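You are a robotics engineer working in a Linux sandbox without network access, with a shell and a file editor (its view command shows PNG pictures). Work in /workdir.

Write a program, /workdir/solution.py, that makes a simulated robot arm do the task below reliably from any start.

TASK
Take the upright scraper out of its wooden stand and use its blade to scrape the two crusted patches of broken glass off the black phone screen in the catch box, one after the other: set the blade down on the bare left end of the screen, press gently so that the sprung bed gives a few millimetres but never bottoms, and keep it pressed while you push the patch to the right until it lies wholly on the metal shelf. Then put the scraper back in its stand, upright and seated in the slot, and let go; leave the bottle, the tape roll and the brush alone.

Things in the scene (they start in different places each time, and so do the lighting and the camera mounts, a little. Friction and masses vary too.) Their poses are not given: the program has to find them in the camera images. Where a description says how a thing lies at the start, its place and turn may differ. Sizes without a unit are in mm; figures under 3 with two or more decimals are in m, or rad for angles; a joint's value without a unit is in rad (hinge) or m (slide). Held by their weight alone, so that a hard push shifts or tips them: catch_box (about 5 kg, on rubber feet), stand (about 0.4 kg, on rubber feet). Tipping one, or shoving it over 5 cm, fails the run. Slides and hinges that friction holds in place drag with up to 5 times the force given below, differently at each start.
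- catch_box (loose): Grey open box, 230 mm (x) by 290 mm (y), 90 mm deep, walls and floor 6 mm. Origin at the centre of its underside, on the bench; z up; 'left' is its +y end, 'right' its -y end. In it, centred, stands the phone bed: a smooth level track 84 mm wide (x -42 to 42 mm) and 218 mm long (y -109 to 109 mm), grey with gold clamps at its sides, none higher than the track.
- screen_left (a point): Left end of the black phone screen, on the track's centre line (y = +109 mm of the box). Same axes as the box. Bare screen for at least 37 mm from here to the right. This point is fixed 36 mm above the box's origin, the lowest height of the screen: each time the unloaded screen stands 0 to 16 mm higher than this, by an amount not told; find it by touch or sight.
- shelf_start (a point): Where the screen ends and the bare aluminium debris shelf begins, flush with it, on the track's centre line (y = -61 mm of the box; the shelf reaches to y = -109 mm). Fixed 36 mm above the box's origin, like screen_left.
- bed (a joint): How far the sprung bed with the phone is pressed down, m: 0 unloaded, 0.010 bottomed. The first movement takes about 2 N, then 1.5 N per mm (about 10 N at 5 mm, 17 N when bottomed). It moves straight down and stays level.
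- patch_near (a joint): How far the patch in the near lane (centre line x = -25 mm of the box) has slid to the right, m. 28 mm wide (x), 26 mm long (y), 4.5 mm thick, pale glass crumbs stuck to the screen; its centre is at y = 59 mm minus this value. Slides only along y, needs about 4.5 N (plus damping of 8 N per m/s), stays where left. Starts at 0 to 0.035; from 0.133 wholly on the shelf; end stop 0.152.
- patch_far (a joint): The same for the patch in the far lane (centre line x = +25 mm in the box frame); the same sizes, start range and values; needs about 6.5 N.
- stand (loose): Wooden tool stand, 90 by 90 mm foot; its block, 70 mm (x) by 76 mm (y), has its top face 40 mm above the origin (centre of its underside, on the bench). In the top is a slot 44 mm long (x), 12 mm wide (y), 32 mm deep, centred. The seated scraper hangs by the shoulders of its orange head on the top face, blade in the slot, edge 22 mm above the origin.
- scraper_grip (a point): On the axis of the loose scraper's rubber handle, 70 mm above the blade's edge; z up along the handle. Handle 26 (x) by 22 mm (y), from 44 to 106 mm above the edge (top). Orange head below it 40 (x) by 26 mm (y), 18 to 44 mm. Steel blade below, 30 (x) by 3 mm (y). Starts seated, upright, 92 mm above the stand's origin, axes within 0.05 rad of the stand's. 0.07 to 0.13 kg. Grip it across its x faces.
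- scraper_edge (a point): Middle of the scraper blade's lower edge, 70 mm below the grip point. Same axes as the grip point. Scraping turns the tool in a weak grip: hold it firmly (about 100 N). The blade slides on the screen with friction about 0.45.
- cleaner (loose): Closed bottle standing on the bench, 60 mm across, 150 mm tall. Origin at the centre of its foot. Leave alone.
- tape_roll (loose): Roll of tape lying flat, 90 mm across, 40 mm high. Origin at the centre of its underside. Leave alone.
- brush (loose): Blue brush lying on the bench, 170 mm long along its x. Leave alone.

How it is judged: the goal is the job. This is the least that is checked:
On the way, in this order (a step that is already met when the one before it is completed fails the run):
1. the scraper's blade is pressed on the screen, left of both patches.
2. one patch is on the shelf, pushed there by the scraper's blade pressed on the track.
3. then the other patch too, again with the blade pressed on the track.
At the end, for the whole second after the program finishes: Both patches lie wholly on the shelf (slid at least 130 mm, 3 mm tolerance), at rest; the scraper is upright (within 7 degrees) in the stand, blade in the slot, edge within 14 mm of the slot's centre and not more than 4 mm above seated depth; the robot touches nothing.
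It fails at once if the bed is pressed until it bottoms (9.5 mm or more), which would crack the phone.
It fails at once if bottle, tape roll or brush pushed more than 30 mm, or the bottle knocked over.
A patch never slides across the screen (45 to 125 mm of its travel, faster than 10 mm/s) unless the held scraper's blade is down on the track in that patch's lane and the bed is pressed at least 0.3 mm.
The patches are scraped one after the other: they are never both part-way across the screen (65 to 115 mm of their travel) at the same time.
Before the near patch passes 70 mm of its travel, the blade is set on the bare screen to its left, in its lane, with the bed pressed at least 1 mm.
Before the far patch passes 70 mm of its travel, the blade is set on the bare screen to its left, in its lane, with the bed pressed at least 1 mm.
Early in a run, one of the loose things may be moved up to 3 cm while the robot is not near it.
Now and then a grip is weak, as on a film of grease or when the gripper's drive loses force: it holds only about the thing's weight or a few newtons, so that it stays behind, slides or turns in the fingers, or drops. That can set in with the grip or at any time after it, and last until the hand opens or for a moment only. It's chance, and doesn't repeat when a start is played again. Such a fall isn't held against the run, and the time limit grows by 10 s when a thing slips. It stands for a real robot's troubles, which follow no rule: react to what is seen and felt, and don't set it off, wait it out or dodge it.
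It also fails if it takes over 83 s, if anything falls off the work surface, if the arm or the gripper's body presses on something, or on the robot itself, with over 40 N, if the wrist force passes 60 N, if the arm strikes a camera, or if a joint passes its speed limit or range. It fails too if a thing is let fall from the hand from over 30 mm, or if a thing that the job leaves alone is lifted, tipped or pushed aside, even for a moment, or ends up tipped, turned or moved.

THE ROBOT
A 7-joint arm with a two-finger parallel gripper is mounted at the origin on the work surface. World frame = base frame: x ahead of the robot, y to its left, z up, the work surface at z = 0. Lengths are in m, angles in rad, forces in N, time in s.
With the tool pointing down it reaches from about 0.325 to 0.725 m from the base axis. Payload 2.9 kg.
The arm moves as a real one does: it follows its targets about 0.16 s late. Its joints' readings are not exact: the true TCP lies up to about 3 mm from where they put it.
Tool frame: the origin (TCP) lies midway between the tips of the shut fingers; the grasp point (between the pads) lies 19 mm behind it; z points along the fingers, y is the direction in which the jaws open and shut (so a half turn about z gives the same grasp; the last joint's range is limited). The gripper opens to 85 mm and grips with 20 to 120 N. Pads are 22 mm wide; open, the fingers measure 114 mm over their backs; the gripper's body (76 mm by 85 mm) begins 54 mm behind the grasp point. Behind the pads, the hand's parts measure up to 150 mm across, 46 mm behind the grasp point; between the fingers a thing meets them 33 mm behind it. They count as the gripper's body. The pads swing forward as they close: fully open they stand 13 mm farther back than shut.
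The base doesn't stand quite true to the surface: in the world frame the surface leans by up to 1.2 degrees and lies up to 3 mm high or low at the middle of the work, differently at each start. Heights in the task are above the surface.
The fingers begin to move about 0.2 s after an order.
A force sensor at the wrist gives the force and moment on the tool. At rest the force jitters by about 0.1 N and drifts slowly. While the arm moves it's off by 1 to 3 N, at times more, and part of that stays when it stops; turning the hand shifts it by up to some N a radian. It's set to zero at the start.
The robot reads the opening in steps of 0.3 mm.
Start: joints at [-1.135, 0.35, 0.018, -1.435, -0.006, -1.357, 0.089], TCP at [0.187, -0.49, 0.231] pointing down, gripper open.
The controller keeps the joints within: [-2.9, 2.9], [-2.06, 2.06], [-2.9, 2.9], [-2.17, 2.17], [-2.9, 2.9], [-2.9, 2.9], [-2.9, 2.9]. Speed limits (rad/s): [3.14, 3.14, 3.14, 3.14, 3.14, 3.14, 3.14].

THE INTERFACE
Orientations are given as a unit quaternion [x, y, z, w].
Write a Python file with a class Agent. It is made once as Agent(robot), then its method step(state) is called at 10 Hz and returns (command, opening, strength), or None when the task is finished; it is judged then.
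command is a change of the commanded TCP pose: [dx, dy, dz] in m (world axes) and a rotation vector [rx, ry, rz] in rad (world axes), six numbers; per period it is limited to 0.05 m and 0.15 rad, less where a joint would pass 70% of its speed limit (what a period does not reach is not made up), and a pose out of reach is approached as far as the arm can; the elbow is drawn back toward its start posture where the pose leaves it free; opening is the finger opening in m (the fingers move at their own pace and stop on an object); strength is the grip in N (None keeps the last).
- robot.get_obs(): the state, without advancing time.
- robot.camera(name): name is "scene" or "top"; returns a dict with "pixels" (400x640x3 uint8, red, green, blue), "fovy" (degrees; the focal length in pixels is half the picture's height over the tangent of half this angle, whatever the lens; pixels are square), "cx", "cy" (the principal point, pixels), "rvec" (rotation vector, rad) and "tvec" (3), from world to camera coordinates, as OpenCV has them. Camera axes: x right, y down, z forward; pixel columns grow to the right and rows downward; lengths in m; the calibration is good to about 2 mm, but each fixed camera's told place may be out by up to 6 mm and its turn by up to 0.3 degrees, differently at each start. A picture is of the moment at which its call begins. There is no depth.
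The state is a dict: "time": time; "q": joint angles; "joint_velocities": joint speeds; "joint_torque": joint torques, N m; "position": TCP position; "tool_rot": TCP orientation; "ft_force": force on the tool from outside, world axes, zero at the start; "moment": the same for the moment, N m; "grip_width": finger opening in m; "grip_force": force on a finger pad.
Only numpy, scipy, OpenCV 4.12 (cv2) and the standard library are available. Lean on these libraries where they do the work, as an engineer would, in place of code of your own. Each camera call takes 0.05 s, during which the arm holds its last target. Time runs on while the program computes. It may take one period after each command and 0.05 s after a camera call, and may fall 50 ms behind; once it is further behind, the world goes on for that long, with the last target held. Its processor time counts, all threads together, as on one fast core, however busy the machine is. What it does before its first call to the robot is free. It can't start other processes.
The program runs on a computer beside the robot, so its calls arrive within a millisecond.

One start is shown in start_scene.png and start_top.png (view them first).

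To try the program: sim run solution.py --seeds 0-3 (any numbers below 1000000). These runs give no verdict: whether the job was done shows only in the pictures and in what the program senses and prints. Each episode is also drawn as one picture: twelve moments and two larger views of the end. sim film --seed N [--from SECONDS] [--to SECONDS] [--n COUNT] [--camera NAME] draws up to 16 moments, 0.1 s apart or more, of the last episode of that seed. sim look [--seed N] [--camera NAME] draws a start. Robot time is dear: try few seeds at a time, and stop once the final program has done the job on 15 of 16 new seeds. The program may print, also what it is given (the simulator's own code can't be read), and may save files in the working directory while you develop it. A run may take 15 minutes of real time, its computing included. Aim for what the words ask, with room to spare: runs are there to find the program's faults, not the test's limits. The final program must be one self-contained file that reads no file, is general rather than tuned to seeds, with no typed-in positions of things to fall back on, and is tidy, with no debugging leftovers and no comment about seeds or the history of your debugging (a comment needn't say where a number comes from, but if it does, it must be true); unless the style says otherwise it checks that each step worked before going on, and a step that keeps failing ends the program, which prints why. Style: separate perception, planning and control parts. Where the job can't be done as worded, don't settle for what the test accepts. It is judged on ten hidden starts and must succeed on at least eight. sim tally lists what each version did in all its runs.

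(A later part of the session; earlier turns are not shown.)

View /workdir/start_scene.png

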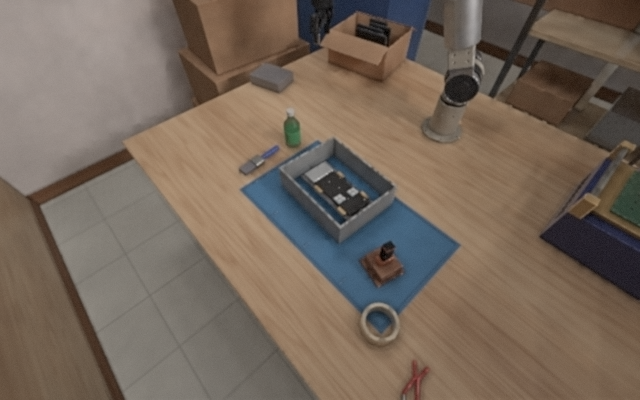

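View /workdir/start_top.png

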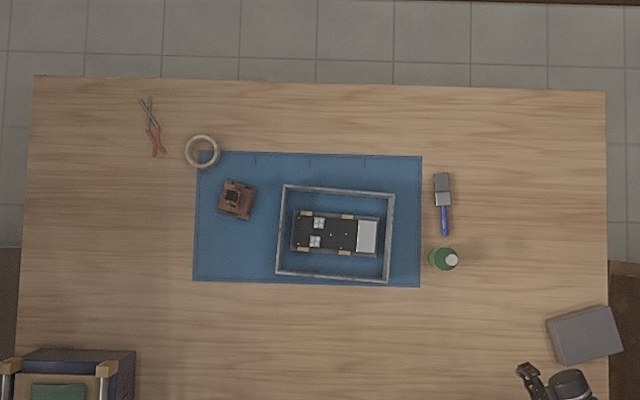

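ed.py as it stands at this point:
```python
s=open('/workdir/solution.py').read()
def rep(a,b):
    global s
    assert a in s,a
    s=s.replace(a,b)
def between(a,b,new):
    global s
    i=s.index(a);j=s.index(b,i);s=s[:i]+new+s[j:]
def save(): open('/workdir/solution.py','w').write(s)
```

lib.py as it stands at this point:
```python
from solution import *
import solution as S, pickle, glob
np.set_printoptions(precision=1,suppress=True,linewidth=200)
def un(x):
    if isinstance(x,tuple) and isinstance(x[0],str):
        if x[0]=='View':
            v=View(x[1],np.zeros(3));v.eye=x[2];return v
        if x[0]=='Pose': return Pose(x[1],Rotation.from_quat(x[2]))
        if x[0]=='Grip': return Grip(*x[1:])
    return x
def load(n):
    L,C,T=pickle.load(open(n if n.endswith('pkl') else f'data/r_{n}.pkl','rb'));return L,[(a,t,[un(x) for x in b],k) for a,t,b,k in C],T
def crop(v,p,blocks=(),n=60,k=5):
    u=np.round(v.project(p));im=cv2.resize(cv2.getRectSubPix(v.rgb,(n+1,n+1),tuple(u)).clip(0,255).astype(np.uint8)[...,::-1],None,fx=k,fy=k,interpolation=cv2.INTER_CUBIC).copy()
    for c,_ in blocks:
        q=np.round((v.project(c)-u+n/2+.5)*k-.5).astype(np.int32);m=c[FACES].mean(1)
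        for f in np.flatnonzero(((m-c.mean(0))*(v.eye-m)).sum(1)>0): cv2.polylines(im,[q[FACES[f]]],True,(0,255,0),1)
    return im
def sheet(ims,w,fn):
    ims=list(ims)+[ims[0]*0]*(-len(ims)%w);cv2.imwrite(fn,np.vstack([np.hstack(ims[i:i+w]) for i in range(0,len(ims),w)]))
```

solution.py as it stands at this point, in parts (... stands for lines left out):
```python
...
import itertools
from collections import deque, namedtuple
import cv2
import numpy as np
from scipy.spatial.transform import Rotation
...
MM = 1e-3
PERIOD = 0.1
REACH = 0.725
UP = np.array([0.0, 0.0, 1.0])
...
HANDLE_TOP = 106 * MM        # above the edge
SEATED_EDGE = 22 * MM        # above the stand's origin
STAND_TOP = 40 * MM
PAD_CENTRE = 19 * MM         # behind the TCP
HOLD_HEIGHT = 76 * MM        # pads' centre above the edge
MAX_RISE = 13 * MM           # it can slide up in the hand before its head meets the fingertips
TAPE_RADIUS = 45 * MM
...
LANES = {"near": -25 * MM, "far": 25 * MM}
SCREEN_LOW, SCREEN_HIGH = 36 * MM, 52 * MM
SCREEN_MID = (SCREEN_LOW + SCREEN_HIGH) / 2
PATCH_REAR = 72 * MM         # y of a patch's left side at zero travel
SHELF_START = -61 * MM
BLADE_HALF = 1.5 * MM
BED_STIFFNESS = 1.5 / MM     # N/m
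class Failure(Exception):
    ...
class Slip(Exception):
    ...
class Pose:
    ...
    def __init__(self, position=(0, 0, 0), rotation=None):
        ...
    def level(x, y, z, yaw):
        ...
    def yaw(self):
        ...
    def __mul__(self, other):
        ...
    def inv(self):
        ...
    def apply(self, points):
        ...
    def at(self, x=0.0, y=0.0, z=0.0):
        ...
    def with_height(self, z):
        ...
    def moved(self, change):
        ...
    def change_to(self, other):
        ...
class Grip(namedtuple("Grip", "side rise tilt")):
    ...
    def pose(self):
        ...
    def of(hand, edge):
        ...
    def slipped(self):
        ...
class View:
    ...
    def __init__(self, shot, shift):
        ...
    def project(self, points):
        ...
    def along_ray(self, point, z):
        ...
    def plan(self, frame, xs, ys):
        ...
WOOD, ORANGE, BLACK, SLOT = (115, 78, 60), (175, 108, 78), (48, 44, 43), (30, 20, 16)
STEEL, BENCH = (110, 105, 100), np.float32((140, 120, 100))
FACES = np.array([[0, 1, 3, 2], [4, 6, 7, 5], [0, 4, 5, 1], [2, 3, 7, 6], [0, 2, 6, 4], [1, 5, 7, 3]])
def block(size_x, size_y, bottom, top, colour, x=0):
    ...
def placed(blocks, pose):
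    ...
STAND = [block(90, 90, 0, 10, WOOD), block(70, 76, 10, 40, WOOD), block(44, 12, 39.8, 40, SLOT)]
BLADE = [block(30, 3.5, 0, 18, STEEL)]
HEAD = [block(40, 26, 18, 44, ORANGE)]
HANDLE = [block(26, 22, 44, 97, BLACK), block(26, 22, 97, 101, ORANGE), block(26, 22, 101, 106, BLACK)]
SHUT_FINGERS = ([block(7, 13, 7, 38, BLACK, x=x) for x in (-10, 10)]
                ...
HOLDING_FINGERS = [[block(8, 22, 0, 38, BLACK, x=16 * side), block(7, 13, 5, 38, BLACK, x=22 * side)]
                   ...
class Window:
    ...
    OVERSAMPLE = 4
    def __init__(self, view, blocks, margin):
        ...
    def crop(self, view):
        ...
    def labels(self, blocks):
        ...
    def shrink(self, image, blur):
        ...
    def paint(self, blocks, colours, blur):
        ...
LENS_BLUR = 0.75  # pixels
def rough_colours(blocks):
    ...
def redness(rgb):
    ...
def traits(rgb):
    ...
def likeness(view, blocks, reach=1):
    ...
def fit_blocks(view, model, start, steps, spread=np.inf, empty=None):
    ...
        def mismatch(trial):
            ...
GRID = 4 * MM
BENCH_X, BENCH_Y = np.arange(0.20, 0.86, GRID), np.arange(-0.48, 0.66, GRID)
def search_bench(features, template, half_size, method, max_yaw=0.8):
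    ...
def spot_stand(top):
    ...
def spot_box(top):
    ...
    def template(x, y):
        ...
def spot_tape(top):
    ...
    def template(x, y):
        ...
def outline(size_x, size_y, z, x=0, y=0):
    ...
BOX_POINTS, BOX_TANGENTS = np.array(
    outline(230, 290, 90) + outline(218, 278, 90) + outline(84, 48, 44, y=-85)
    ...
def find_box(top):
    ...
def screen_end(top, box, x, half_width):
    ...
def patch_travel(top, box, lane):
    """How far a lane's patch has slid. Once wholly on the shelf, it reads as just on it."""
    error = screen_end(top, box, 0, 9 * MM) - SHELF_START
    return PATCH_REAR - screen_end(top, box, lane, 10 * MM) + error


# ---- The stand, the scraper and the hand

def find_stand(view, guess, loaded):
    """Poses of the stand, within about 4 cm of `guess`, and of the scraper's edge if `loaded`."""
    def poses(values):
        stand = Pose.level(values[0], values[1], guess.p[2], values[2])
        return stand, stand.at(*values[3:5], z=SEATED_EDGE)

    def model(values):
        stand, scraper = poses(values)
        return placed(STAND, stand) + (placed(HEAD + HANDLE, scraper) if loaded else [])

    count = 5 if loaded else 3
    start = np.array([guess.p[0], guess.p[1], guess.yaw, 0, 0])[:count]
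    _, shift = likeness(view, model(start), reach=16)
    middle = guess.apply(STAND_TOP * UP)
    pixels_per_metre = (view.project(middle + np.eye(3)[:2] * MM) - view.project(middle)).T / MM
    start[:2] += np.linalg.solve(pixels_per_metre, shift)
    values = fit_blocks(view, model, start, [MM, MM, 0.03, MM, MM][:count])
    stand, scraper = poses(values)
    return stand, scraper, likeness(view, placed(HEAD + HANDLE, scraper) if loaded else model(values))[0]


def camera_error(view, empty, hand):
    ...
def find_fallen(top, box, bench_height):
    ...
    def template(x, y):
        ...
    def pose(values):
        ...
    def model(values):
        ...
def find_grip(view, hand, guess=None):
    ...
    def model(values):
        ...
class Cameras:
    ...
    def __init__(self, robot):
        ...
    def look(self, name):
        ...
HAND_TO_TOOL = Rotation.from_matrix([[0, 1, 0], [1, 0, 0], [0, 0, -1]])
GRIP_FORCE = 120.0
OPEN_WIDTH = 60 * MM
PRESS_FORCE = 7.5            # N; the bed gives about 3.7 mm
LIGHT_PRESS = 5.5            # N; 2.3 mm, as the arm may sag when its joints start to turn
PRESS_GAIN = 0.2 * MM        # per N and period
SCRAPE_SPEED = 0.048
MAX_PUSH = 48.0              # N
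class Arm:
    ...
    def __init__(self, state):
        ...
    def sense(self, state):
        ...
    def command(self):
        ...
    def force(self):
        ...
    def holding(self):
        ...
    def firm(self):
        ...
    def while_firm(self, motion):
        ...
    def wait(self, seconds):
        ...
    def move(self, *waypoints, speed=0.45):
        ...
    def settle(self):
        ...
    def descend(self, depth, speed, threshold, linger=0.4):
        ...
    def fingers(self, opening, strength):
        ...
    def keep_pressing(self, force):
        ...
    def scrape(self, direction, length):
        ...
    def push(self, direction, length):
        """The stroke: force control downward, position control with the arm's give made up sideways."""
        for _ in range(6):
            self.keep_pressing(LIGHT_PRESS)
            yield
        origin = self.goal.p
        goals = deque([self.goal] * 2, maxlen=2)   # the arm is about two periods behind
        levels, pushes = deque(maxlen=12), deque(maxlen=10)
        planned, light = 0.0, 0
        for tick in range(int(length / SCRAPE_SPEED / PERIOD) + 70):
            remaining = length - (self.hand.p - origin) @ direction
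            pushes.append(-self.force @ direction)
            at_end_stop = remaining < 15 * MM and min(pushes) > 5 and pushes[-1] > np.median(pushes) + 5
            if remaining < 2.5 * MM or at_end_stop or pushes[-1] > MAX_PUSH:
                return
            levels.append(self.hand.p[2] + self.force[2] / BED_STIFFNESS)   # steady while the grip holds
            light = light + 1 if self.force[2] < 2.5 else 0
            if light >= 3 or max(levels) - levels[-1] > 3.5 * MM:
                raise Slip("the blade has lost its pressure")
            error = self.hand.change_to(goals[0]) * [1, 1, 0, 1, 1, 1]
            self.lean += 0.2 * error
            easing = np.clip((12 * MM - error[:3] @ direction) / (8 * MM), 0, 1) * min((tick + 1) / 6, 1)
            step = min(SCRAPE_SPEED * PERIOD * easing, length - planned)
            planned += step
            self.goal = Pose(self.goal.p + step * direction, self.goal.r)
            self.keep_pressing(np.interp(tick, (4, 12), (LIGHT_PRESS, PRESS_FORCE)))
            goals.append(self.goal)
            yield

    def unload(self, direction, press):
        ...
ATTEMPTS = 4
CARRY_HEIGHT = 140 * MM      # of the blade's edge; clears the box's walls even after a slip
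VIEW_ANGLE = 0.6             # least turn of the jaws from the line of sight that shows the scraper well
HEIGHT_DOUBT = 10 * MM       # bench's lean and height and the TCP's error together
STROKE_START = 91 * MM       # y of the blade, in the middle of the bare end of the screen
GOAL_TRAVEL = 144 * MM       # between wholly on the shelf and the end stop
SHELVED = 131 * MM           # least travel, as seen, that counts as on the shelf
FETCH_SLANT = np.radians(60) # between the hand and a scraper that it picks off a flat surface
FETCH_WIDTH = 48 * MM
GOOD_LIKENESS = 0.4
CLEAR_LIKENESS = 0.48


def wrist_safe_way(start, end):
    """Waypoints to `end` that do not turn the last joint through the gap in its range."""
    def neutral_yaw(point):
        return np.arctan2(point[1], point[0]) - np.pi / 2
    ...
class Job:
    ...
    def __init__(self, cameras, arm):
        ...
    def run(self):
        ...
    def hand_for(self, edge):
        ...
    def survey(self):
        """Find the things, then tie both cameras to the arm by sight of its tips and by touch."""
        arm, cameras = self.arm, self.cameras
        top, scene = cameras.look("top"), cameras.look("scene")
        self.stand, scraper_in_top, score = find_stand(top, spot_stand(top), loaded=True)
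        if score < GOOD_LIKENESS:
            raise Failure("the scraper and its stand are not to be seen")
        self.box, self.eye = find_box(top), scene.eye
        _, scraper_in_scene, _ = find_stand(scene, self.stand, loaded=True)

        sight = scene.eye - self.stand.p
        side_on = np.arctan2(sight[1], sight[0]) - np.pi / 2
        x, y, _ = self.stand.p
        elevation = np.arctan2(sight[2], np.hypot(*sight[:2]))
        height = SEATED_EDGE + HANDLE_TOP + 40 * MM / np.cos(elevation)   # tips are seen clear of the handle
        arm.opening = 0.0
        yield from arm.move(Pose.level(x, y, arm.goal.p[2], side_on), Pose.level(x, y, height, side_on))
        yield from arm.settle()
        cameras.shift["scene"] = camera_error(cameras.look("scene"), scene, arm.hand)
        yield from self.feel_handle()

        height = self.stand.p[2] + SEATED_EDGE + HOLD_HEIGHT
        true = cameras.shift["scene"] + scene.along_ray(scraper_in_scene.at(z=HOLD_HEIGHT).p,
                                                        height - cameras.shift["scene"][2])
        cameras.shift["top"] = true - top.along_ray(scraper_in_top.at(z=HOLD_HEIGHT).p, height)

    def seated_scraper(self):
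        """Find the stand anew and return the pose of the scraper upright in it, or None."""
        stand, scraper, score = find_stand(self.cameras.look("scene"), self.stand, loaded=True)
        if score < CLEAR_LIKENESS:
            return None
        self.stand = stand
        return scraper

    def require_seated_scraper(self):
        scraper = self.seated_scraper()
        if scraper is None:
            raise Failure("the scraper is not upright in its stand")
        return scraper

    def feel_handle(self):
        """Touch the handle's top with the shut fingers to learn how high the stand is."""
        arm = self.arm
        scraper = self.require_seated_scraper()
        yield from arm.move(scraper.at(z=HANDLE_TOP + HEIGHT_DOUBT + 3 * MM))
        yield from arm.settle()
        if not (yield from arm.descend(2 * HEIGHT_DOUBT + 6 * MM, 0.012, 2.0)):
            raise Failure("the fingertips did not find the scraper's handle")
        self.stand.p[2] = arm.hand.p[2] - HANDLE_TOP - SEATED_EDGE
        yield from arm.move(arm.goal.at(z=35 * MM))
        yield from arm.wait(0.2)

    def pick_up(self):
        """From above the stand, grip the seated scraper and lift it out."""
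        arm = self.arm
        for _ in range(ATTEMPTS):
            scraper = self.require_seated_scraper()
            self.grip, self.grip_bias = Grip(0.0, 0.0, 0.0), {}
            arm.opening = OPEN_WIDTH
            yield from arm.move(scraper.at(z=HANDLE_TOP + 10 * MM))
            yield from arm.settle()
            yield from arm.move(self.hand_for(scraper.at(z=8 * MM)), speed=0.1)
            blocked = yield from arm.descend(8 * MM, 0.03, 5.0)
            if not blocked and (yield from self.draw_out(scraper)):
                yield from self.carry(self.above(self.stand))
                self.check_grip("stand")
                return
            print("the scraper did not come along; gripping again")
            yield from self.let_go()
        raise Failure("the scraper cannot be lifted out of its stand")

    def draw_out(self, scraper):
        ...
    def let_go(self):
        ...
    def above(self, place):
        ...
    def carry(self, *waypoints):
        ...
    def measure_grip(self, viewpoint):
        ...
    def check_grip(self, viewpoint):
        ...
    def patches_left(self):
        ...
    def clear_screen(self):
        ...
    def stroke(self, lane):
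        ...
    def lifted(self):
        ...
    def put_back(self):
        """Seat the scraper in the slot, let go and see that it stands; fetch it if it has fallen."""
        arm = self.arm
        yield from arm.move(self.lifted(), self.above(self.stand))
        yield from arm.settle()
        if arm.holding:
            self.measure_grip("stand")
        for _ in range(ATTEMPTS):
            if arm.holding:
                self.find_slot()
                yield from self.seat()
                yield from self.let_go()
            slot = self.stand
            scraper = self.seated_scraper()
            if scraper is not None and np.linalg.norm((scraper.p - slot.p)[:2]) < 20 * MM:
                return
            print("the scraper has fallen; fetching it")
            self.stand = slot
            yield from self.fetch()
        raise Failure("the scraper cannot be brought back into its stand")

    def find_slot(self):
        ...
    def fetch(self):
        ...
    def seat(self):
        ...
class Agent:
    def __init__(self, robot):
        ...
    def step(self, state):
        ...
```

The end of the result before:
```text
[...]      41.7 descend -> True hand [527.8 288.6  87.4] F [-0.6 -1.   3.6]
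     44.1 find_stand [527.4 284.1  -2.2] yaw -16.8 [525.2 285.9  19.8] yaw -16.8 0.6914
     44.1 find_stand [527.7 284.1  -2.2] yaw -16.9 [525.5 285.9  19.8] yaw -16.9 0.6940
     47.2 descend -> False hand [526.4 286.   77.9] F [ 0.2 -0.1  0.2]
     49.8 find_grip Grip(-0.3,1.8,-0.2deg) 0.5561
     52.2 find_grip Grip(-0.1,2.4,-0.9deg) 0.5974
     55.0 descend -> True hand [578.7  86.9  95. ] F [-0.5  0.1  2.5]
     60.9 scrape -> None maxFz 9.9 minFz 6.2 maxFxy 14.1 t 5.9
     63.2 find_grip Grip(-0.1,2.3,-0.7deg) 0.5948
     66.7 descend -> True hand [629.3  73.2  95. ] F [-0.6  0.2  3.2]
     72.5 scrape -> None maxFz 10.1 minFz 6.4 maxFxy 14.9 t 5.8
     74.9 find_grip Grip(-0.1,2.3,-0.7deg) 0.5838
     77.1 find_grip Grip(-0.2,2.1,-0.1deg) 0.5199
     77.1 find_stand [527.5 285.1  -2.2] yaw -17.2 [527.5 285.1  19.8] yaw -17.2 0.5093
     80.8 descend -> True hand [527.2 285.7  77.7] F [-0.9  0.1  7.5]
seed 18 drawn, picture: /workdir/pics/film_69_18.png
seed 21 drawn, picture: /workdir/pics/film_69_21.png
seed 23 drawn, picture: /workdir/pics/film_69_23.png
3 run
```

```bash
cd /workdir; python3 - <<'E'
from ed import *
between("    def require_seated_scraper","    def feel_handle","")
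rep("""        scraper = self.require_seated_scraper()
        yield from arm.move(scraper.at(z=HANDLE_TOP + HEIGHT""","""        scraper = self.seated_scraper()
        if scraper is None:
            raise Failure("the scraper is no longer to be seen in its stand")
        yield from arm.move(scraper.at(z=HANDLE_TOP + HEIGHT""")
rep("""            scraper = self.require_seated_scraper()
""","""            scraper = self.seated_scraper()
            if scraper is None:
                raise Slip("the scraper has come out of its stand")
""")
rep("GOOD_LIKENESS = 0.4\nCLEAR_LIKENESS = 0.48","GOOD_LIKENESS = 0.35         # to accept a fit of something known to be there\nCLEAR_LIKENESS = 0.45        # to decide that something is there")
rep("< 20 * MM:\n                return","< 16 * MM:\n                return")
rep("""        for _ in range(6):
            self.keep_pressing(LIGHT_PRESS)
            yield
""","""        for tick in range(15):
            if tick >= 5 and self.force[2] > LIGHT_PRESS - 1.5:
                break
            self.keep_pressing(LIGHT_PRESS)
            yield
""")
save()
E
python3 - <<'E'
from lib import *
rng=np.random.default_rng(0);E=[]
for f in sorted(glob.glob('data/r_*'))[:24]:
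    L,C,T=load(f);c=[c for c in C if c[0]=='find_stand']
    if len(c)<3: continue
    v,g=c[2][2];a=find_stand(v,g,True);t=rng.uniform(0,6.3)
    b=find_stand(v,Pose.level(a[0].p[0]+.036*np.cos(t),a[0].p[1]+.036*np.sin(t),0,a[0].yaw+rng.choice([-.2,.2])),True)
    E.append((np.linalg.norm(a[1].p-b[1].p)*1e3,np.degrees(a[0].yaw-b[0].yaw)))
print(np.array(E).T)
E
cat solution.py; awk 'length>120' solution.py; python3 -m pyflakes solution.py 2>&1 | head
```

```text
[[ 0.1  0.   0.1  0.3  0.3  0.1  0.2  0.1  0.   0.1  0.1  0.3  0.1  0.5  0.1  0.2  0.1  0.1  0.2  0.1  0.   0.2  0.1]
 [-0.1  0.1  0.3 -0.4 -0.1 -0.4  0.9 -0.1 -0.2  0.1  0.8 -0.2  0.1  1.   0.7 -0.2 -0.2 -0.1  0.2  0.3 -3.5  0.9 -0.1]]
"""Scrape two patches of glass off a phone screen and put the scraper back in its stand.

Perception  fits simple models of the things to the pictures of the two fixed cameras.
Control     turns poses and forces into the 10 Hz commands (generators, one yield per period).
Planning    orders the steps, checks each of them and repeats those that failed.

The hand frame has its origin at the TCP, x along the jaws' travel and z toward the wrist, so an
upright scraper held across its x faces has the hand's axes.
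"""
import itertools
from collections import deque, namedtuple

import cv2
import numpy as np
from scipy.spatial.transform import Rotation

cv2.setNumThreads(1)

MM = 1e-3
PERIOD = 0.1
REACH = 0.725
UP = np.array([0.0, 0.0, 1.0])

# Scraper, stand and tape roll
HANDLE_TOP = 106 * MM        # above the edge
SEATED_EDGE = 22 * MM        # above the stand's origin
STAND_TOP = 40 * MM
PAD_CENTRE = 19 * MM         # behind the TCP
HOLD_HEIGHT = 76 * MM        # pads' centre above the edge
MAX_RISE = 13 * MM           # it can slide up in the hand before its head meets the fingertips
TAPE_RADIUS = 45 * MM

# Box and track, in the box frame
LANES = {"near": -25 * MM, "far": 25 * MM}
SCREEN_LOW, SCREEN_HIGH = 36 * MM, 52 * MM
SCREEN_MID = (SCREEN_LOW + SCREEN_HIGH) / 2
PATCH_REAR = 72 * MM         # y of a patch's left side at zero travel
SHELF_START = -61 * MM
BLADE_HALF = 1.5 * MM
BED_STIFFNESS = 1.5 / MM     # N/m


class Failure(Exception):
    """A step cannot be completed; the message says why."""


class Slip(Exception):
    """The scraper is no longer held well enough to work with; the message says how that showed."""


class Pose:
    """A rigid transform."""

    def __init__(self, position=(0, 0, 0), rotation=None):
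        self.p = np.array(position, float)
        self.r = Rotation.identity() if rotation is None else rotation

    @staticmethod
    def level(x, y, z, yaw):
        return Pose((x, y, z), Rotation.from_rotvec(yaw * UP))

    @property
    def yaw(self):
        x_axis = self.r.apply([1, 0, 0])
        return np.arctan2(x_axis[1], x_axis[0])

    def __mul__(self, other):
        return Pose(self.apply(other.p), self.r * other.r)

    def inv(self):
        return Pose(-self.r.inv().apply(self.p), self.r.inv())

    def apply(self, points):
        return np.asarray(points) @ self.r.as_matrix().T + self.p

    def at(self, x=0.0, y=0.0, z=0.0):
        """This pose, displaced along its own axes."""
        return Pose(self.apply([x, y, z]), self.r)

    def with_height(self, z):
        return Pose((self.p[0], self.p[1], z), self.r)

    def moved(self, change):
        """This pose after a shift and a turn (six numbers, world axes)."""
        return Pose(self.p + change[:3], Rotation.from_rotvec(change[3:]) * self.r)

    def change_to(self, other):
        return np.r_[other.p - self.p, (other.r * self.r.inv()).as_rotvec()]


class Grip(namedtuple("Grip", "side rise tilt")):
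    """How the scraper sits between the pads: shift along y and z, turn about the jaws' axis."""

    def pose(self):
        """The scraper's edge in the hand frame."""
        pivot = Pose((0, self.side, PAD_CENTRE + self.rise), Rotation.from_rotvec([self.tilt, 0, 0]))
        return pivot.at(z=-HOLD_HEIGHT)

    @staticmethod
    def of(hand, edge):
        """The grip of a hand that closes on a scraper whose edge is at `edge`."""
        pivot = hand.inv() * edge.at(z=HOLD_HEIGHT)
        return Grip(pivot.p[1], pivot.p[2] - PAD_CENTRE, pivot.r.as_rotvec()[0])

    def slipped(self):
        return abs(self.tilt) > 0.15 or abs(self.rise) > 9 * MM


# ======================================================================================
# Perception
# ======================================================================================

class View:
    """One picture with its camera model; `shift` corrects the camera's told place."""

    def __init__(self, shot, shift):
        self.shot = shot
        self.rgb = shot["pixels"].astype(np.float32)
        self.focal = self.rgb.shape[0] / 2 / np.tan(np.radians(shot["fovy"]) / 2)
        self.centre = np.array([shot["cx"], shot["cy"]])
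        self.axes = cv2.Rodrigues(np.asarray(shot["rvec"], float))[0]
        self.eye = shift - self.axes.T @ np.ravel(shot["tvec"])

    def project(self, points):
        local = (points - self.eye) @ self.axes.T
        return local[..., :2] / local[..., 2:] * self.focal + self.centre

    def along_ray(self, point, z):
        """The point at height z that is seen at the same pixel as `point`."""
        ray = point - self.eye
        return self.eye + ray * (z - self.eye[2]) / ray[2]

    def plan(self, frame, xs, ys):
        """The picture resampled on a grid in the xy plane of `frame`."""
        x, y = np.meshgrid(xs, ys, indexing="ij")
        pixels = self.project(frame.apply(np.dstack([x, y, 0 * x])))
        return cv2.remap(self.rgb, pixels.astype(np.float32), None, cv2.INTER_LINEAR)


# ---- Models made of coloured blocks, listed in the order they are painted

WOOD, ORANGE, BLACK, SLOT = (115, 78, 60), (175, 108, 78), (48, 44, 43), (30, 20, 16)
STEEL, BENCH = (110, 105, 100), np.float32((140, 120, 100))
FACES = np.array([[0, 1, 3, 2], [4, 6, 7, 5], [0, 4, 5, 1], [2, 3, 7, 6], [0, 2, 6, 4], [1, 5, 7, 3]])


def block(size_x, size_y, bottom, top, colour, x=0):
    """Corners and rough colour of a block given in mm, trimmed by what painting adds to it."""
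    half_x, half_y = size_x / 2 - 0.5, size_y / 2 - 0.5
    corners = itertools.product((x - half_x, x + half_x), (-half_y, half_y), (bottom, top))
    return np.array(list(corners)) * MM, colour


def placed(blocks, pose):
    return [(pose.apply(corners), colour) for corners, colour in blocks]


STAND = [block(90, 90, 0, 10, WOOD), block(70, 76, 10, 40, WOOD), block(44, 12, 39.8, 40, SLOT)]
BLADE = [block(30, 3.5, 0, 18, STEEL)]
HEAD = [block(40, 26, 18, 44, ORANGE)]
HANDLE = [block(26, 22, 44, 97, BLACK), block(26, 22, 97, 101, ORANGE), block(26, 22, 101, 106, BLACK)]
SHUT_FINGERS = ([block(7, 13, 7, 38, BLACK, x=x) for x in (-10, 10)]
                + [block(15, 22, 2, 38, STEEL), block(2.5, 22, 2, 38, BLACK), block(32, 30, 38, 62, BLACK)])
HOLDING_FINGERS = [[block(8, 22, 0, 38, BLACK, x=16 * side), block(7, 13, 5, 38, BLACK, x=22 * side)]
                   for side in (-1, 1)]


class Window:
    """The part of a picture around a block model, in which that model can be painted."""

    OVERSAMPLE = 4

    def __init__(self, view, blocks, margin):
        pixels = view.project(np.vstack([corners for corners, _ in blocks]))
        self.view = view
        self.corner = np.floor(pixels.min(0)).astype(int) - margin
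        self.size = np.ceil(pixels.max(0)).astype(int) + margin - self.corner
        self.rgb = self.crop(view)

    def crop(self, view):
        return cv2.getRectSubPix(view.rgb, tuple(self.size), tuple(self.corner + (self.size - 1) / 2))

    def labels(self, blocks):
        """Oversampled image of face numbers: 0 is the backdrop, then six per block."""
        image = np.zeros(self.size[::-1] * self.OVERSAMPLE, np.uint8)
        for index, (corners, _) in enumerate(blocks):
            pixels = (self.view.project(corners) - self.corner + 0.5) * self.OVERSAMPLE - 0.5
            pixels = np.round(pixels * 16).astype(np.int32)
            middles = corners[FACES].mean(1)
            facing = ((middles - corners.mean(0)) * (self.view.eye - middles)).sum(1) > 0
            for face in np.flatnonzero(facing):
                cv2.fillConvexPoly(image, pixels[FACES[face]], int(1 + 6 * index + face), shift=4)
        return image

    def shrink(self, image, blur):
        small = cv2.resize(image.astype(np.float32, copy=False), tuple(self.size), interpolation=cv2.INTER_AREA)
        return cv2.GaussianBlur(small, (0, 0), blur)

    def paint(self, blocks, colours, blur):
        """Colour (weighted by coverage) and coverage of the model, as the camera would see it."""
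        table = np.c_[colours, np.arange(len(colours)) > 0].astype(np.float32)
        image = self.shrink(np.take(table, self.labels(blocks), axis=0), blur)
        return image[..., :3], image[..., 3:]


LENS_BLUR = 0.75  # pixels


def rough_colours(blocks):
    return np.array([(0, 0, 0)] + [colour for _, colour in blocks for _ in FACES], np.float32)


def redness(rgb):
    """High on the stand and the scraper's head, low on bench, mat and box, in light or shade."""
    red, green, blue = cv2.split(np.log(rgb + 15))
    return np.maximum(red - green - 0.6 * np.maximum(green - blue, 0), 0)


def traits(rgb):
    """Redness, vivid orange and blackness, on like scales."""
    red, green, blue = cv2.split(rgb)
    return np.dstack([np.minimum(4 * redness(rgb), 1), np.clip((red - green - 30) / 30, 0, 1),
                      np.clip((95 - rgb.max(2)) / 50, 0, 1)])


def likeness(view, blocks, reach=1):
    """Best correlation of the model with the picture within `reach` pixels, and its pixel shift."""
    window = Window(view, blocks, reach + 4)
    colour, cover = (part[reach:-reach, reach:-reach]
                     for part in window.paint(blocks, rough_colours(blocks), LENS_BLUR))
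    mask = cv2.dilate((cover > 0.5).astype(np.uint8), np.ones((5, 5)))
    scores = cv2.matchTemplate(traits(window.rgb), traits(colour + (1 - cover) * BENCH), cv2.TM_CCOEFF_NORMED, mask=mask)
    _, best, _, where = cv2.minMaxLoc(np.nan_to_num(scores, posinf=0, neginf=0))
    return best, np.array(where) - reach


def fit_blocks(view, model, start, steps, spread=np.inf, empty=None):
    """Refine the parameters of `model` (parameters -> blocks) until its painting matches the view.

    Face colours and the backdrop are estimated along the way, from blurred to sharp. `steps` are
    parameter changes of a fraction of a pixel; `spread` is how far they are expected from `start`.
    `empty`, if given, is the same view without the thing and shows what lies behind it.
    """
    start, steps = np.array(start, float), np.array(steps, float)
    values = start.copy()
    window = Window(view, model(values), 8)
    rough = rough_colours(model(values))
    plate = 1.0 if empty is None else (window.crop(empty) + 1) / 160
    relative = np.clip(window.rgb / plate, 0, 255).astype(np.uint8)
    stiffness = (10 * steps / spread) ** 2 + 1e-6
    for softening in (1.5, 1.5, 1.0, 1.0, 0.5, 0.5, 0.1, 0.1, 0.1, 0.1):
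        blur = np.hypot(softening, LENS_BLUR)
        labels = window.labels(model(values))
        rim = cv2.getStructuringElement(cv2.MORPH_ELLIPSE, (7, 7) if softening > 0.7 else (5, 5))
        region = cv2.dilate((window.shrink(labels > 0, 0.1) > 0.1).astype(np.uint8), rim)
        backdrop = cv2.inpaint(relative, region, 2, cv2.INPAINT_NS) * plate
        inside = region > 0
        backdrop, seen = (cv2.GaussianBlur(image.astype(np.float32), (0, 0), softening)[inside]
                          for image in (backdrop, window.rgb))

        faces = np.flatnonzero(np.bincount(labels.ravel()))[1:]
        shares = np.stack([window.shrink(labels == face, blur)[inside] for face in faces], 1)
        own = seen - (1 - shares.sum(1, keepdims=True)) * backdrop
        ridge = 1 + 10 * softening
        normal = shares.T @ shares + ridge * np.eye(len(faces))
        colours = rough.copy()
        colours[faces] = np.linalg.solve(normal, shares.T @ own + ridge * rough[faces])

        def mismatch(trial):
            colour, cover = window.paint(model(trial), colours, blur)
            error = colour[inside] + (1 - cover[inside]) * backdrop - seen
            return error - 0.7 * error.mean(1, keepdims=True)  # shadows change mostly brightness

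        error = mismatch(values)
        slopes = np.stack([(mismatch(values + d) - mismatch(values - d)) / 2 for d in np.diag(steps)])
        beyond_colour = slopes - shares @ np.linalg.solve(normal, shares.T @ slopes)
        weights = 1 / (1 + (error ** 2).sum(1, keepdims=True) / 64)
        hessian = np.einsum("ipc,jpc->ij", weights * beyond_colour, beyond_colour) + np.diag(stiffness)
        gradient = np.einsum("ipc,pc->i", weights * slopes, error) + stiffness * (values - start) / steps
        values -= np.clip(np.linalg.solve(hessian, gradient), -3, 3) * steps
    return values


# ---- Coarse search over the bench, in the top view

GRID = 4 * MM
BENCH_X, BENCH_Y = np.arange(0.20, 0.86, GRID), np.arange(-0.48, 0.66, GRID)


def search_bench(features, template, half_size, method, max_yaw=0.8):
    """Place and yaw at which `template(x, y)`, given in mm, best matches a plan of the bench."""
    gx, gy = np.meshgrid(*(np.arange(-n, n + 1) * GRID / MM for n in half_size), indexing="ij")
    candidates = []
    for yaw in np.arange(-max_yaw, max_yaw + 0.05, 0.1):
        cos, sin = np.cos(yaw), np.sin(yaw)
        pattern = template(gx * cos + gy * sin, gy * cos - gx * sin).astype(np.float32)
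        _, score, _, (column, row) = cv2.minMaxLoc(cv2.matchTemplate(features, pattern, method))
        candidates.append((score, BENCH_X[row + half_size[0]], BENCH_Y[column + half_size[1]], yaw))
    return np.array(max(candidates)[1:])


def spot_stand(top):
    """Rough pose of the stand, a square of wood that is redder than the bench."""
    red = redness(top.plan(Pose(30 * MM * UP), BENCH_X, BENCH_Y))
    red = np.clip(red - np.percentile(red, 85), 0, 0.08)
    x, y, yaw = search_bench(red, lambda x, y: (abs(x) < 45) & (abs(y) < 45), (18, 18), cv2.TM_CCOEFF)
    return Pose.level(x, y, 0, yaw)


def spot_box(top):
    """Rough x, y and yaw of the box, from its dark screen and bright shelf on a blue ground."""
    red, green, blue = cv2.split(np.log(top.plan(Pose(SCREEN_MID * UP), BENCH_X, BENCH_Y) + 15))

    def template(x, y):
        bed = (abs(x) < 52) & (abs(y) < 114)
        shelf = (abs(x) < 42) & (y < -61) & (y > -109)
        return np.dstack([1.1 * shelf - 0.3 * bed, 0.9 * ~bed])

    features = np.dstack([green, 3 * np.clip(blue - red, 0, 0.3)])
    return search_bench(features, template, (22, 30), cv2.TM_CCOEFF_NORMED)


def spot_tape(top):
    """Centre (x, y) of the tape roll, a pale ring."""
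    def template(x, y):
        radius = np.hypot(x, y)
        return (abs(radius - 40) < 4) - 0.5 * (abs(radius - 31) < 4) - 0.35 * (abs(radius - 50) < 4)

    brightness = np.log(top.plan(Pose(40 * MM * UP), BENCH_X, BENCH_Y).mean(2) + 15)
    return search_bench(brightness, template, (14, 14), cv2.TM_CCOEFF_NORMED, max_yaw=0)[:2]


# ---- The box and the patches

def outline(size_x, size_y, z, x=0, y=0):
    """Points on a level rectangle given in mm, each with the direction of its side."""
    corners = np.array([(x + i * size_x / 2, y + j * size_y / 2, z)
                        for i, j in ((-1, -1), (1, -1), (1, 1), (-1, 1))]) * MM
    rows = []
< truncated lines 342-669 >
...rn of the jaws from the line of sight that shows the scraper well
HEIGHT_DOUBT = 10 * MM       # bench's lean and height and the TCP's error together
STROKE_START = 91 * MM       # y of the blade, in the middle of the bare end of the screen
GOAL_TRAVEL = 144 * MM       # between wholly on the shelf and the end stop
SHELVED = 131 * MM           # least travel, as seen, that counts as on the shelf
FETCH_SLANT = np.radians(60) # between the hand and a scraper that it picks off a flat surface
FETCH_WIDTH = 48 * MM
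GOOD_LIKENESS = 0.35         # to accept a fit of something known to be there
CLEAR_LIKENESS = 0.45        # to decide that something is there


def wrist_safe_way(start, end):
    """Waypoints to `end` that do not turn the last joint through the gap in its range."""
    def neutral_yaw(point):
        return np.arctan2(point[1], point[0]) - np.pi / 2

    twists = [(pose.yaw - neutral_yaw(pose.p) + np.pi) % (2 * np.pi) - np.pi for pose in (start, end)]
    if abs(twists[1] - twists[0]) < 2.5:
        return [end]
    middle = np.r_[(start.p[:2] + end.p[:2]) / 2, max(start.p[2], end.p[2])]
    return [Pose.level(*middle, neutral_yaw(middle) + np.mean(twists)), end]


class Job:
    """The steps of the task. Each is a generator that drives the arm."""

    def __init__(self, cameras, arm):
        self.cameras, self.arm = cameras, arm
        self.stand = self.box = self.grip = self.eye = None
        self.grip_bias = {}
        self.strokes = dict.fromkeys(LANES, 0)
        self.screen_contact = None   # height at which the blade's edge met the screen

    def run(self):
        yield from self.survey()
        for _ in range(ATTEMPTS):
            try:
                yield from self.pick_up()
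                yield from self.clear_screen()
            except Slip as slip:
                print(f"{slip}; seating the scraper to grip it anew")
            yield from self.put_back()
            left = self.patches_left()
            if not left:
                return
            if self.strokes[left[0]] == ATTEMPTS:
                raise Failure(f"the {left[0]} patch does not get onto the shelf")
        raise Failure("the scraper keeps slipping")

    def hand_for(self, edge):
        """The hand pose that puts the held scraper's edge at `edge`."""
        return edge * self.grip.pose().inv()

    def survey(self):
        """Find the things, then tie both cameras to the arm by sight of its tips and by touch."""
        arm, cameras = self.arm, self.cameras
        top, scene = cameras.look("top"), cameras.look("scene")
        self.stand, scraper_in_top, score = find_stand(top, spot_stand(top), loaded=True)
        if score < GOOD_LIKENESS:
            raise Failure("the scraper and its stand are not to be seen")
        self.box, self.eye = find_box(top), scene.eye
        _, scraper_in_scene, _ = find_stand(scene, self.stand, loaded=True)

        sight = scene.eye - self.stand.p
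        side_on = np.arctan2(sight[1], sight[0]) - np.pi / 2
        x, y, _ = self.stand.p
        elevation = np.arctan2(sight[2], np.hypot(*sight[:2]))
        height = SEATED_EDGE + HANDLE_TOP + 40 * MM / np.cos(elevation)   # tips are seen clear of the handle
        arm.opening = 0.0
        yield from arm.move(Pose.level(x, y, arm.goal.p[2], side_on), Pose.level(x, y, height, side_on))
        yield from arm.settle()
        cameras.shift["scene"] = camera_error(cameras.look("scene"), scene, arm.hand)
        yield from self.feel_handle()

        height = self.stand.p[2] + SEATED_EDGE + HOLD_HEIGHT
        true = cameras.shift["scene"] + scene.along_ray(scraper_in_scene.at(z=HOLD_HEIGHT).p,
                                                        height - cameras.shift["scene"][2])
        cameras.shift["top"] = true - top.along_ray(scraper_in_top.at(z=HOLD_HEIGHT).p, height)

    def seated_scraper(self):
        """Find the stand anew and return the pose of the scraper upright in it, or None."""
        stand, scraper, score = find_stand(self.cameras.look("scene"), self.stand, loaded=True)
        if score < CLEAR_LIKENESS:
            return None
        self.stand = stand
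        return scraper

    def feel_handle(self):
        """Touch the handle's top with the shut fingers to learn how high the stand is."""
        arm = self.arm
        scraper = self.seated_scraper()
        if scraper is None:
            raise Failure("the scraper is no longer to be seen in its stand")
        yield from arm.move(scraper.at(z=HANDLE_TOP + HEIGHT_DOUBT + 3 * MM))
        yield from arm.settle()
        if not (yield from arm.descend(2 * HEIGHT_DOUBT + 6 * MM, 0.012, 2.0)):
            raise Failure("the fingertips did not find the scraper's handle")
        self.stand.p[2] = arm.hand.p[2] - HANDLE_TOP - SEATED_EDGE
        yield from arm.move(arm.goal.at(z=35 * MM))
        yield from arm.wait(0.2)

    def pick_up(self):
        """From above the stand, grip the seated scraper and lift it out."""
        arm = self.arm
        for _ in range(ATTEMPTS):
            scraper = self.seated_scraper()
            if scraper is None:
                raise Slip("the scraper has come out of its stand")
            self.grip, self.grip_bias = Grip(0.0, 0.0, 0.0), {}
            arm.opening = OPEN_WIDTH
            yield from arm.move(scraper.at(z=HANDLE_TOP + 10 * MM))
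            yield from arm.settle()
            yield from arm.move(self.hand_for(scraper.at(z=8 * MM)), speed=0.1)
            blocked = yield from arm.descend(8 * MM, 0.03, 5.0)
            if not blocked and (yield from self.draw_out(scraper)):
                yield from self.carry(self.above(self.stand))
                self.check_grip("stand")
                return
            print("the scraper did not come along; gripping again")
            yield from self.let_go()
        raise Failure("the scraper cannot be lifted out of its stand")

    def draw_out(self, scraper):
        """Close on the handle and draw the blade from the slot. If the grip fails, lower it back."""
        arm = self.arm
        seated = arm.goal
        yield from arm.fingers(0.0, GRIP_FORCE)
        self.grip = Grip.of(arm.hand, scraper)
        try:
            yield from arm.while_firm(arm.move(seated.at(z=32 * MM), speed=0.06))
        except Slip:
            if arm.holding:
                yield from arm.descend(arm.goal.p[2] - seated.p[2], 0.03, 3.0)
            return False
        return True

    def let_go(self):
        """Open the hand and draw back to where the stand can be seen."""
        arm = self.arm
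        yield from arm.fingers(OPEN_WIDTH, 40.0)
        yield from arm.move(arm.goal.at(z=60 * MM), self.stand.at(z=SEATED_EDGE + HANDLE_TOP + 45 * MM), speed=0.2)
        yield from arm.wait(0.2)

    def above(self, place):
        """A level hand pose high over a place, turned so that the scene camera sees the scraper."""
        sight = self.eye - place.p
        bearing = np.arctan2(sight[1], sight[0])
        turn = np.copysign(max(abs(place.yaw - bearing), VIEW_ANGLE), place.yaw - bearing)
        return Pose.level(*place.at(z=CARRY_HEIGHT + HOLD_HEIGHT - PAD_CENTRE).p, bearing + turn)

    def carry(self, *waypoints):
        yield from self.arm.while_firm(self.arm.move(*waypoints))
        yield from self.arm.while_firm(self.arm.settle())

    def measure_grip(self, viewpoint):
        """Update how the scraper sits in the hand.

        The first look from each viewpoint tells the measurement's bias, unless it shows a slip.
        """
        seen, score = find_grip(self.cameras.look("scene"), self.arm.hand)
        if score > GOOD_LIKENESS:
            difference = np.subtract(seen, self.grip)
            bias = self.grip_bias.setdefault(viewpoint, difference * (not Grip(*difference).slipped()))
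            side, rise, tilt = seen - bias
            self.grip = Grip(side, min(rise, MAX_RISE), tilt)

    def check_grip(self, viewpoint):
        self.measure_grip(viewpoint)
        if self.grip.slipped():
            raise Slip("the scraper has shifted in the hand")

    def patches_left(self):
        """Find the box anew and name the patches that are not yet on the shelf."""
        top = self.cameras.look("top")
        self.box = find_box(top)
        return [name for name, lane in LANES.items() if patch_travel(top, self.box, lane) < SHELVED]

    def clear_screen(self):
        """Scrape, one lane after the other, until both patches are seen on the shelf."""
        way = []
        while True:
            yield from self.carry(*way, self.above(self.box.at(y=0.18)))
            self.check_grip("box")
            left = self.patches_left()
            if not left or self.strokes[left[0]] == ATTEMPTS:
                return
            self.strokes[left[0]] += 1
            yield from self.stroke(LANES[left[0]])
            way = [self.lifted()]

    def stroke(self, lane):
        """Set the blade on the bare left end of a lane and push its patch onto the shelf."""
        arm = self.arm
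        start = self.box.at(lane, STROKE_START)
        approach = SCREEN_HIGH + HEIGHT_DOUBT if self.screen_contact is None else self.screen_contact + 8 * MM
        yield from self.carry(self.hand_for(start.at(z=CARRY_HEIGHT)), self.hand_for(start.at(z=approach)))
        depth = approach - SCREEN_LOW + HEIGHT_DOUBT + 3 * MM
        if not (yield from arm.while_firm(arm.descend(depth, 0.014, 2.0))):
            raise Slip("the blade did not meet the screen")
        if self.screen_contact is None:
            self.screen_contact = (arm.hand * self.grip.pose()).p[2]
        end = PATCH_REAR - GOAL_TRAVEL + BLADE_HALF
        yield from arm.scrape(self.box.r.apply([0, -1, 0]), STROKE_START - end)

    def lifted(self):
        """The present hand pose, raised to carrying height."""
        return self.arm.goal.with_height(self.above(self.box).p[2])

    def put_back(self):
        """Seat the scraper in the slot, let go and see that it stands; fetch it if it has fallen."""
        arm = self.arm
        yield from arm.move(self.lifted(), self.above(self.stand))
        yield from arm.settle()
        if arm.holding:
            self.measure_grip("stand")
        for _ in range(ATTEMPTS):
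            if arm.holding:
                self.find_slot()
                yield from self.seat()
                yield from self.let_go()
            slot = self.stand
            scraper = self.seated_scraper()
            if scraper is not None and np.linalg.norm((scraper.p - slot.p)[:2]) < 16 * MM:
                return
            print("the scraper has fallen; fetching it")
            self.stand = slot
            yield from self.fetch()
        raise Failure("the scraper cannot be brought back into its stand")

    def find_slot(self):
        stand, _, score = find_stand(self.cameras.look("scene"), self.stand, loaded=False)
        if score > GOOD_LIKENESS:
            self.stand = stand

    def fetch(self):
        """Grip the lying scraper with the hand aslant and hold it upright over the stand."""
        arm = self.arm
        arm.opening, arm.strength = FETCH_WIDTH, 40.0
        for lookout in (self.stand, self.box.at(y=-0.15)):
            yield from arm.move(self.above(lookout))
            yield from arm.wait(0.2)
            top = self.cameras.look("top")
            scraper, score = find_fallen(top, self.box, self.stand.p[2])
            if score > CLEAR_LIKENESS:
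                break
        else:
            raise Failure("the fallen scraper is not to be seen lying flat")

        grasp = scraper * Pose((0, 0, 66 * MM), Rotation.from_rotvec([FETCH_SLANT, 0, 0]))
        low_parts = grasp.apply([(x * MM, 0, z * MM) for x in (-60, 0, 60) for z in (0, 40, 80)])
        if np.linalg.norm(low_parts[:, :2] - spot_tape(top), axis=1).min() < TAPE_RADIUS + 12 * MM:
            raise Failure("the fallen scraper cannot be gripped without touching the tape roll")
        over = grasp.with_height(0.17)
        near = grasp.with_height(max(grasp.p[2] + 25 * MM, 75 * MM))   # hand still above the box's walls
        yield from arm.move(*wrist_safe_way(arm.goal, over), near)
        yield from arm.settle()
        if np.linalg.norm(arm.hand.change_to(near) * [1, 1, 1, 0.1, 0.1, 0.1]) > 8 * MM:
            raise Failure("the fallen scraper is out of the hand's reach")
        if not (yield from arm.descend(near.p[2] - grasp.p[2] - 10 * MM, 0.04, 4.0, linger=0)):
            yield from arm.descend(35 * MM, 0.016, 2.0)
        if arm.hand.p[2] > grasp.p[2] + 6 * MM:
            yield from arm.move(over)
            raise Failure("there is no room for the hand around the fallen scraper")
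        yield from arm.move(grasp.with_height(arm.goal.p[2] + 4 * MM))
        yield from arm.fingers(0.0, GRIP_FORCE)
        if arm.holding:
            scraper.p[2] = arm.hand.p[2] + 6 * MM
            self.grip = Grip.of(arm.hand, scraper)
            yield from arm.move(over, *wrist_safe_way(over, self.hand_for(self.stand.at(z=CARRY_HEIGHT))))
            yield from arm.settle()
        if arm.holding:
            seen, score = find_grip(self.cameras.look("scene"), arm.hand, self.grip)
            if score > GOOD_LIKENESS:
                self.grip = seen
        else:
            yield from arm.fingers(FETCH_WIDTH, 40.0)
            yield from arm.move(self.lifted(), *wrist_safe_way(arm.goal, self.above(self.stand)))

    def seat(self):
        """Lower the blade into the slot, trying beside the expected place if it lands on the stand."""
        arm = self.arm
        hover = STAND_TOP + (12 if self.grip.slipped() else 6) * MM
        for x, y in np.array([(0, 0), (0, -5), (0, 5), (0, -10), (0, 10), (7, 0), (-7, 0)]) * MM:
            entry = self.stand.at(x, y, hover)
            yield from arm.move(self.hand_for(entry), speed=0.2)
            yield from arm.settle()
            yield from arm.descend(hover - SEATED_EDGE + MAX_RISE, 0.016, 3.0 if arm.firm else 1.5)
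            if not arm.holding:
                return
            if (arm.hand * self.grip.pose()).p[2] - self.stand.p[2] < (STAND_TOP + SEATED_EDGE) / 2:
                return
            yield from arm.move(arm.goal.at(z=7 * MM))
        raise Failure("the blade does not go into the slot")


class Agent:
    def __init__(self, robot):
        self.cameras = Cameras(robot)
        self.arm = self.steps = None

    def step(self, state):
        if self.arm is None:
            self.arm = Arm(state)
            self.steps = Job(self.cameras, self.arm).run()
        self.arm.sense(state)
        try:
            next(self.steps)
        except StopIteration:
            print("done: both patches are on the shelf and the scraper is back in its stand")
            return None
        except Failure as reason:
            print(f"giving up: {reason}")
            return None
        return self.arm.command()
    scores = cv2.matchTemplate(traits(window.rgb), traits(colour + (1 - cover) * BENCH), cv2.TM_CCOEFF_NORMED, mask=mask)
```

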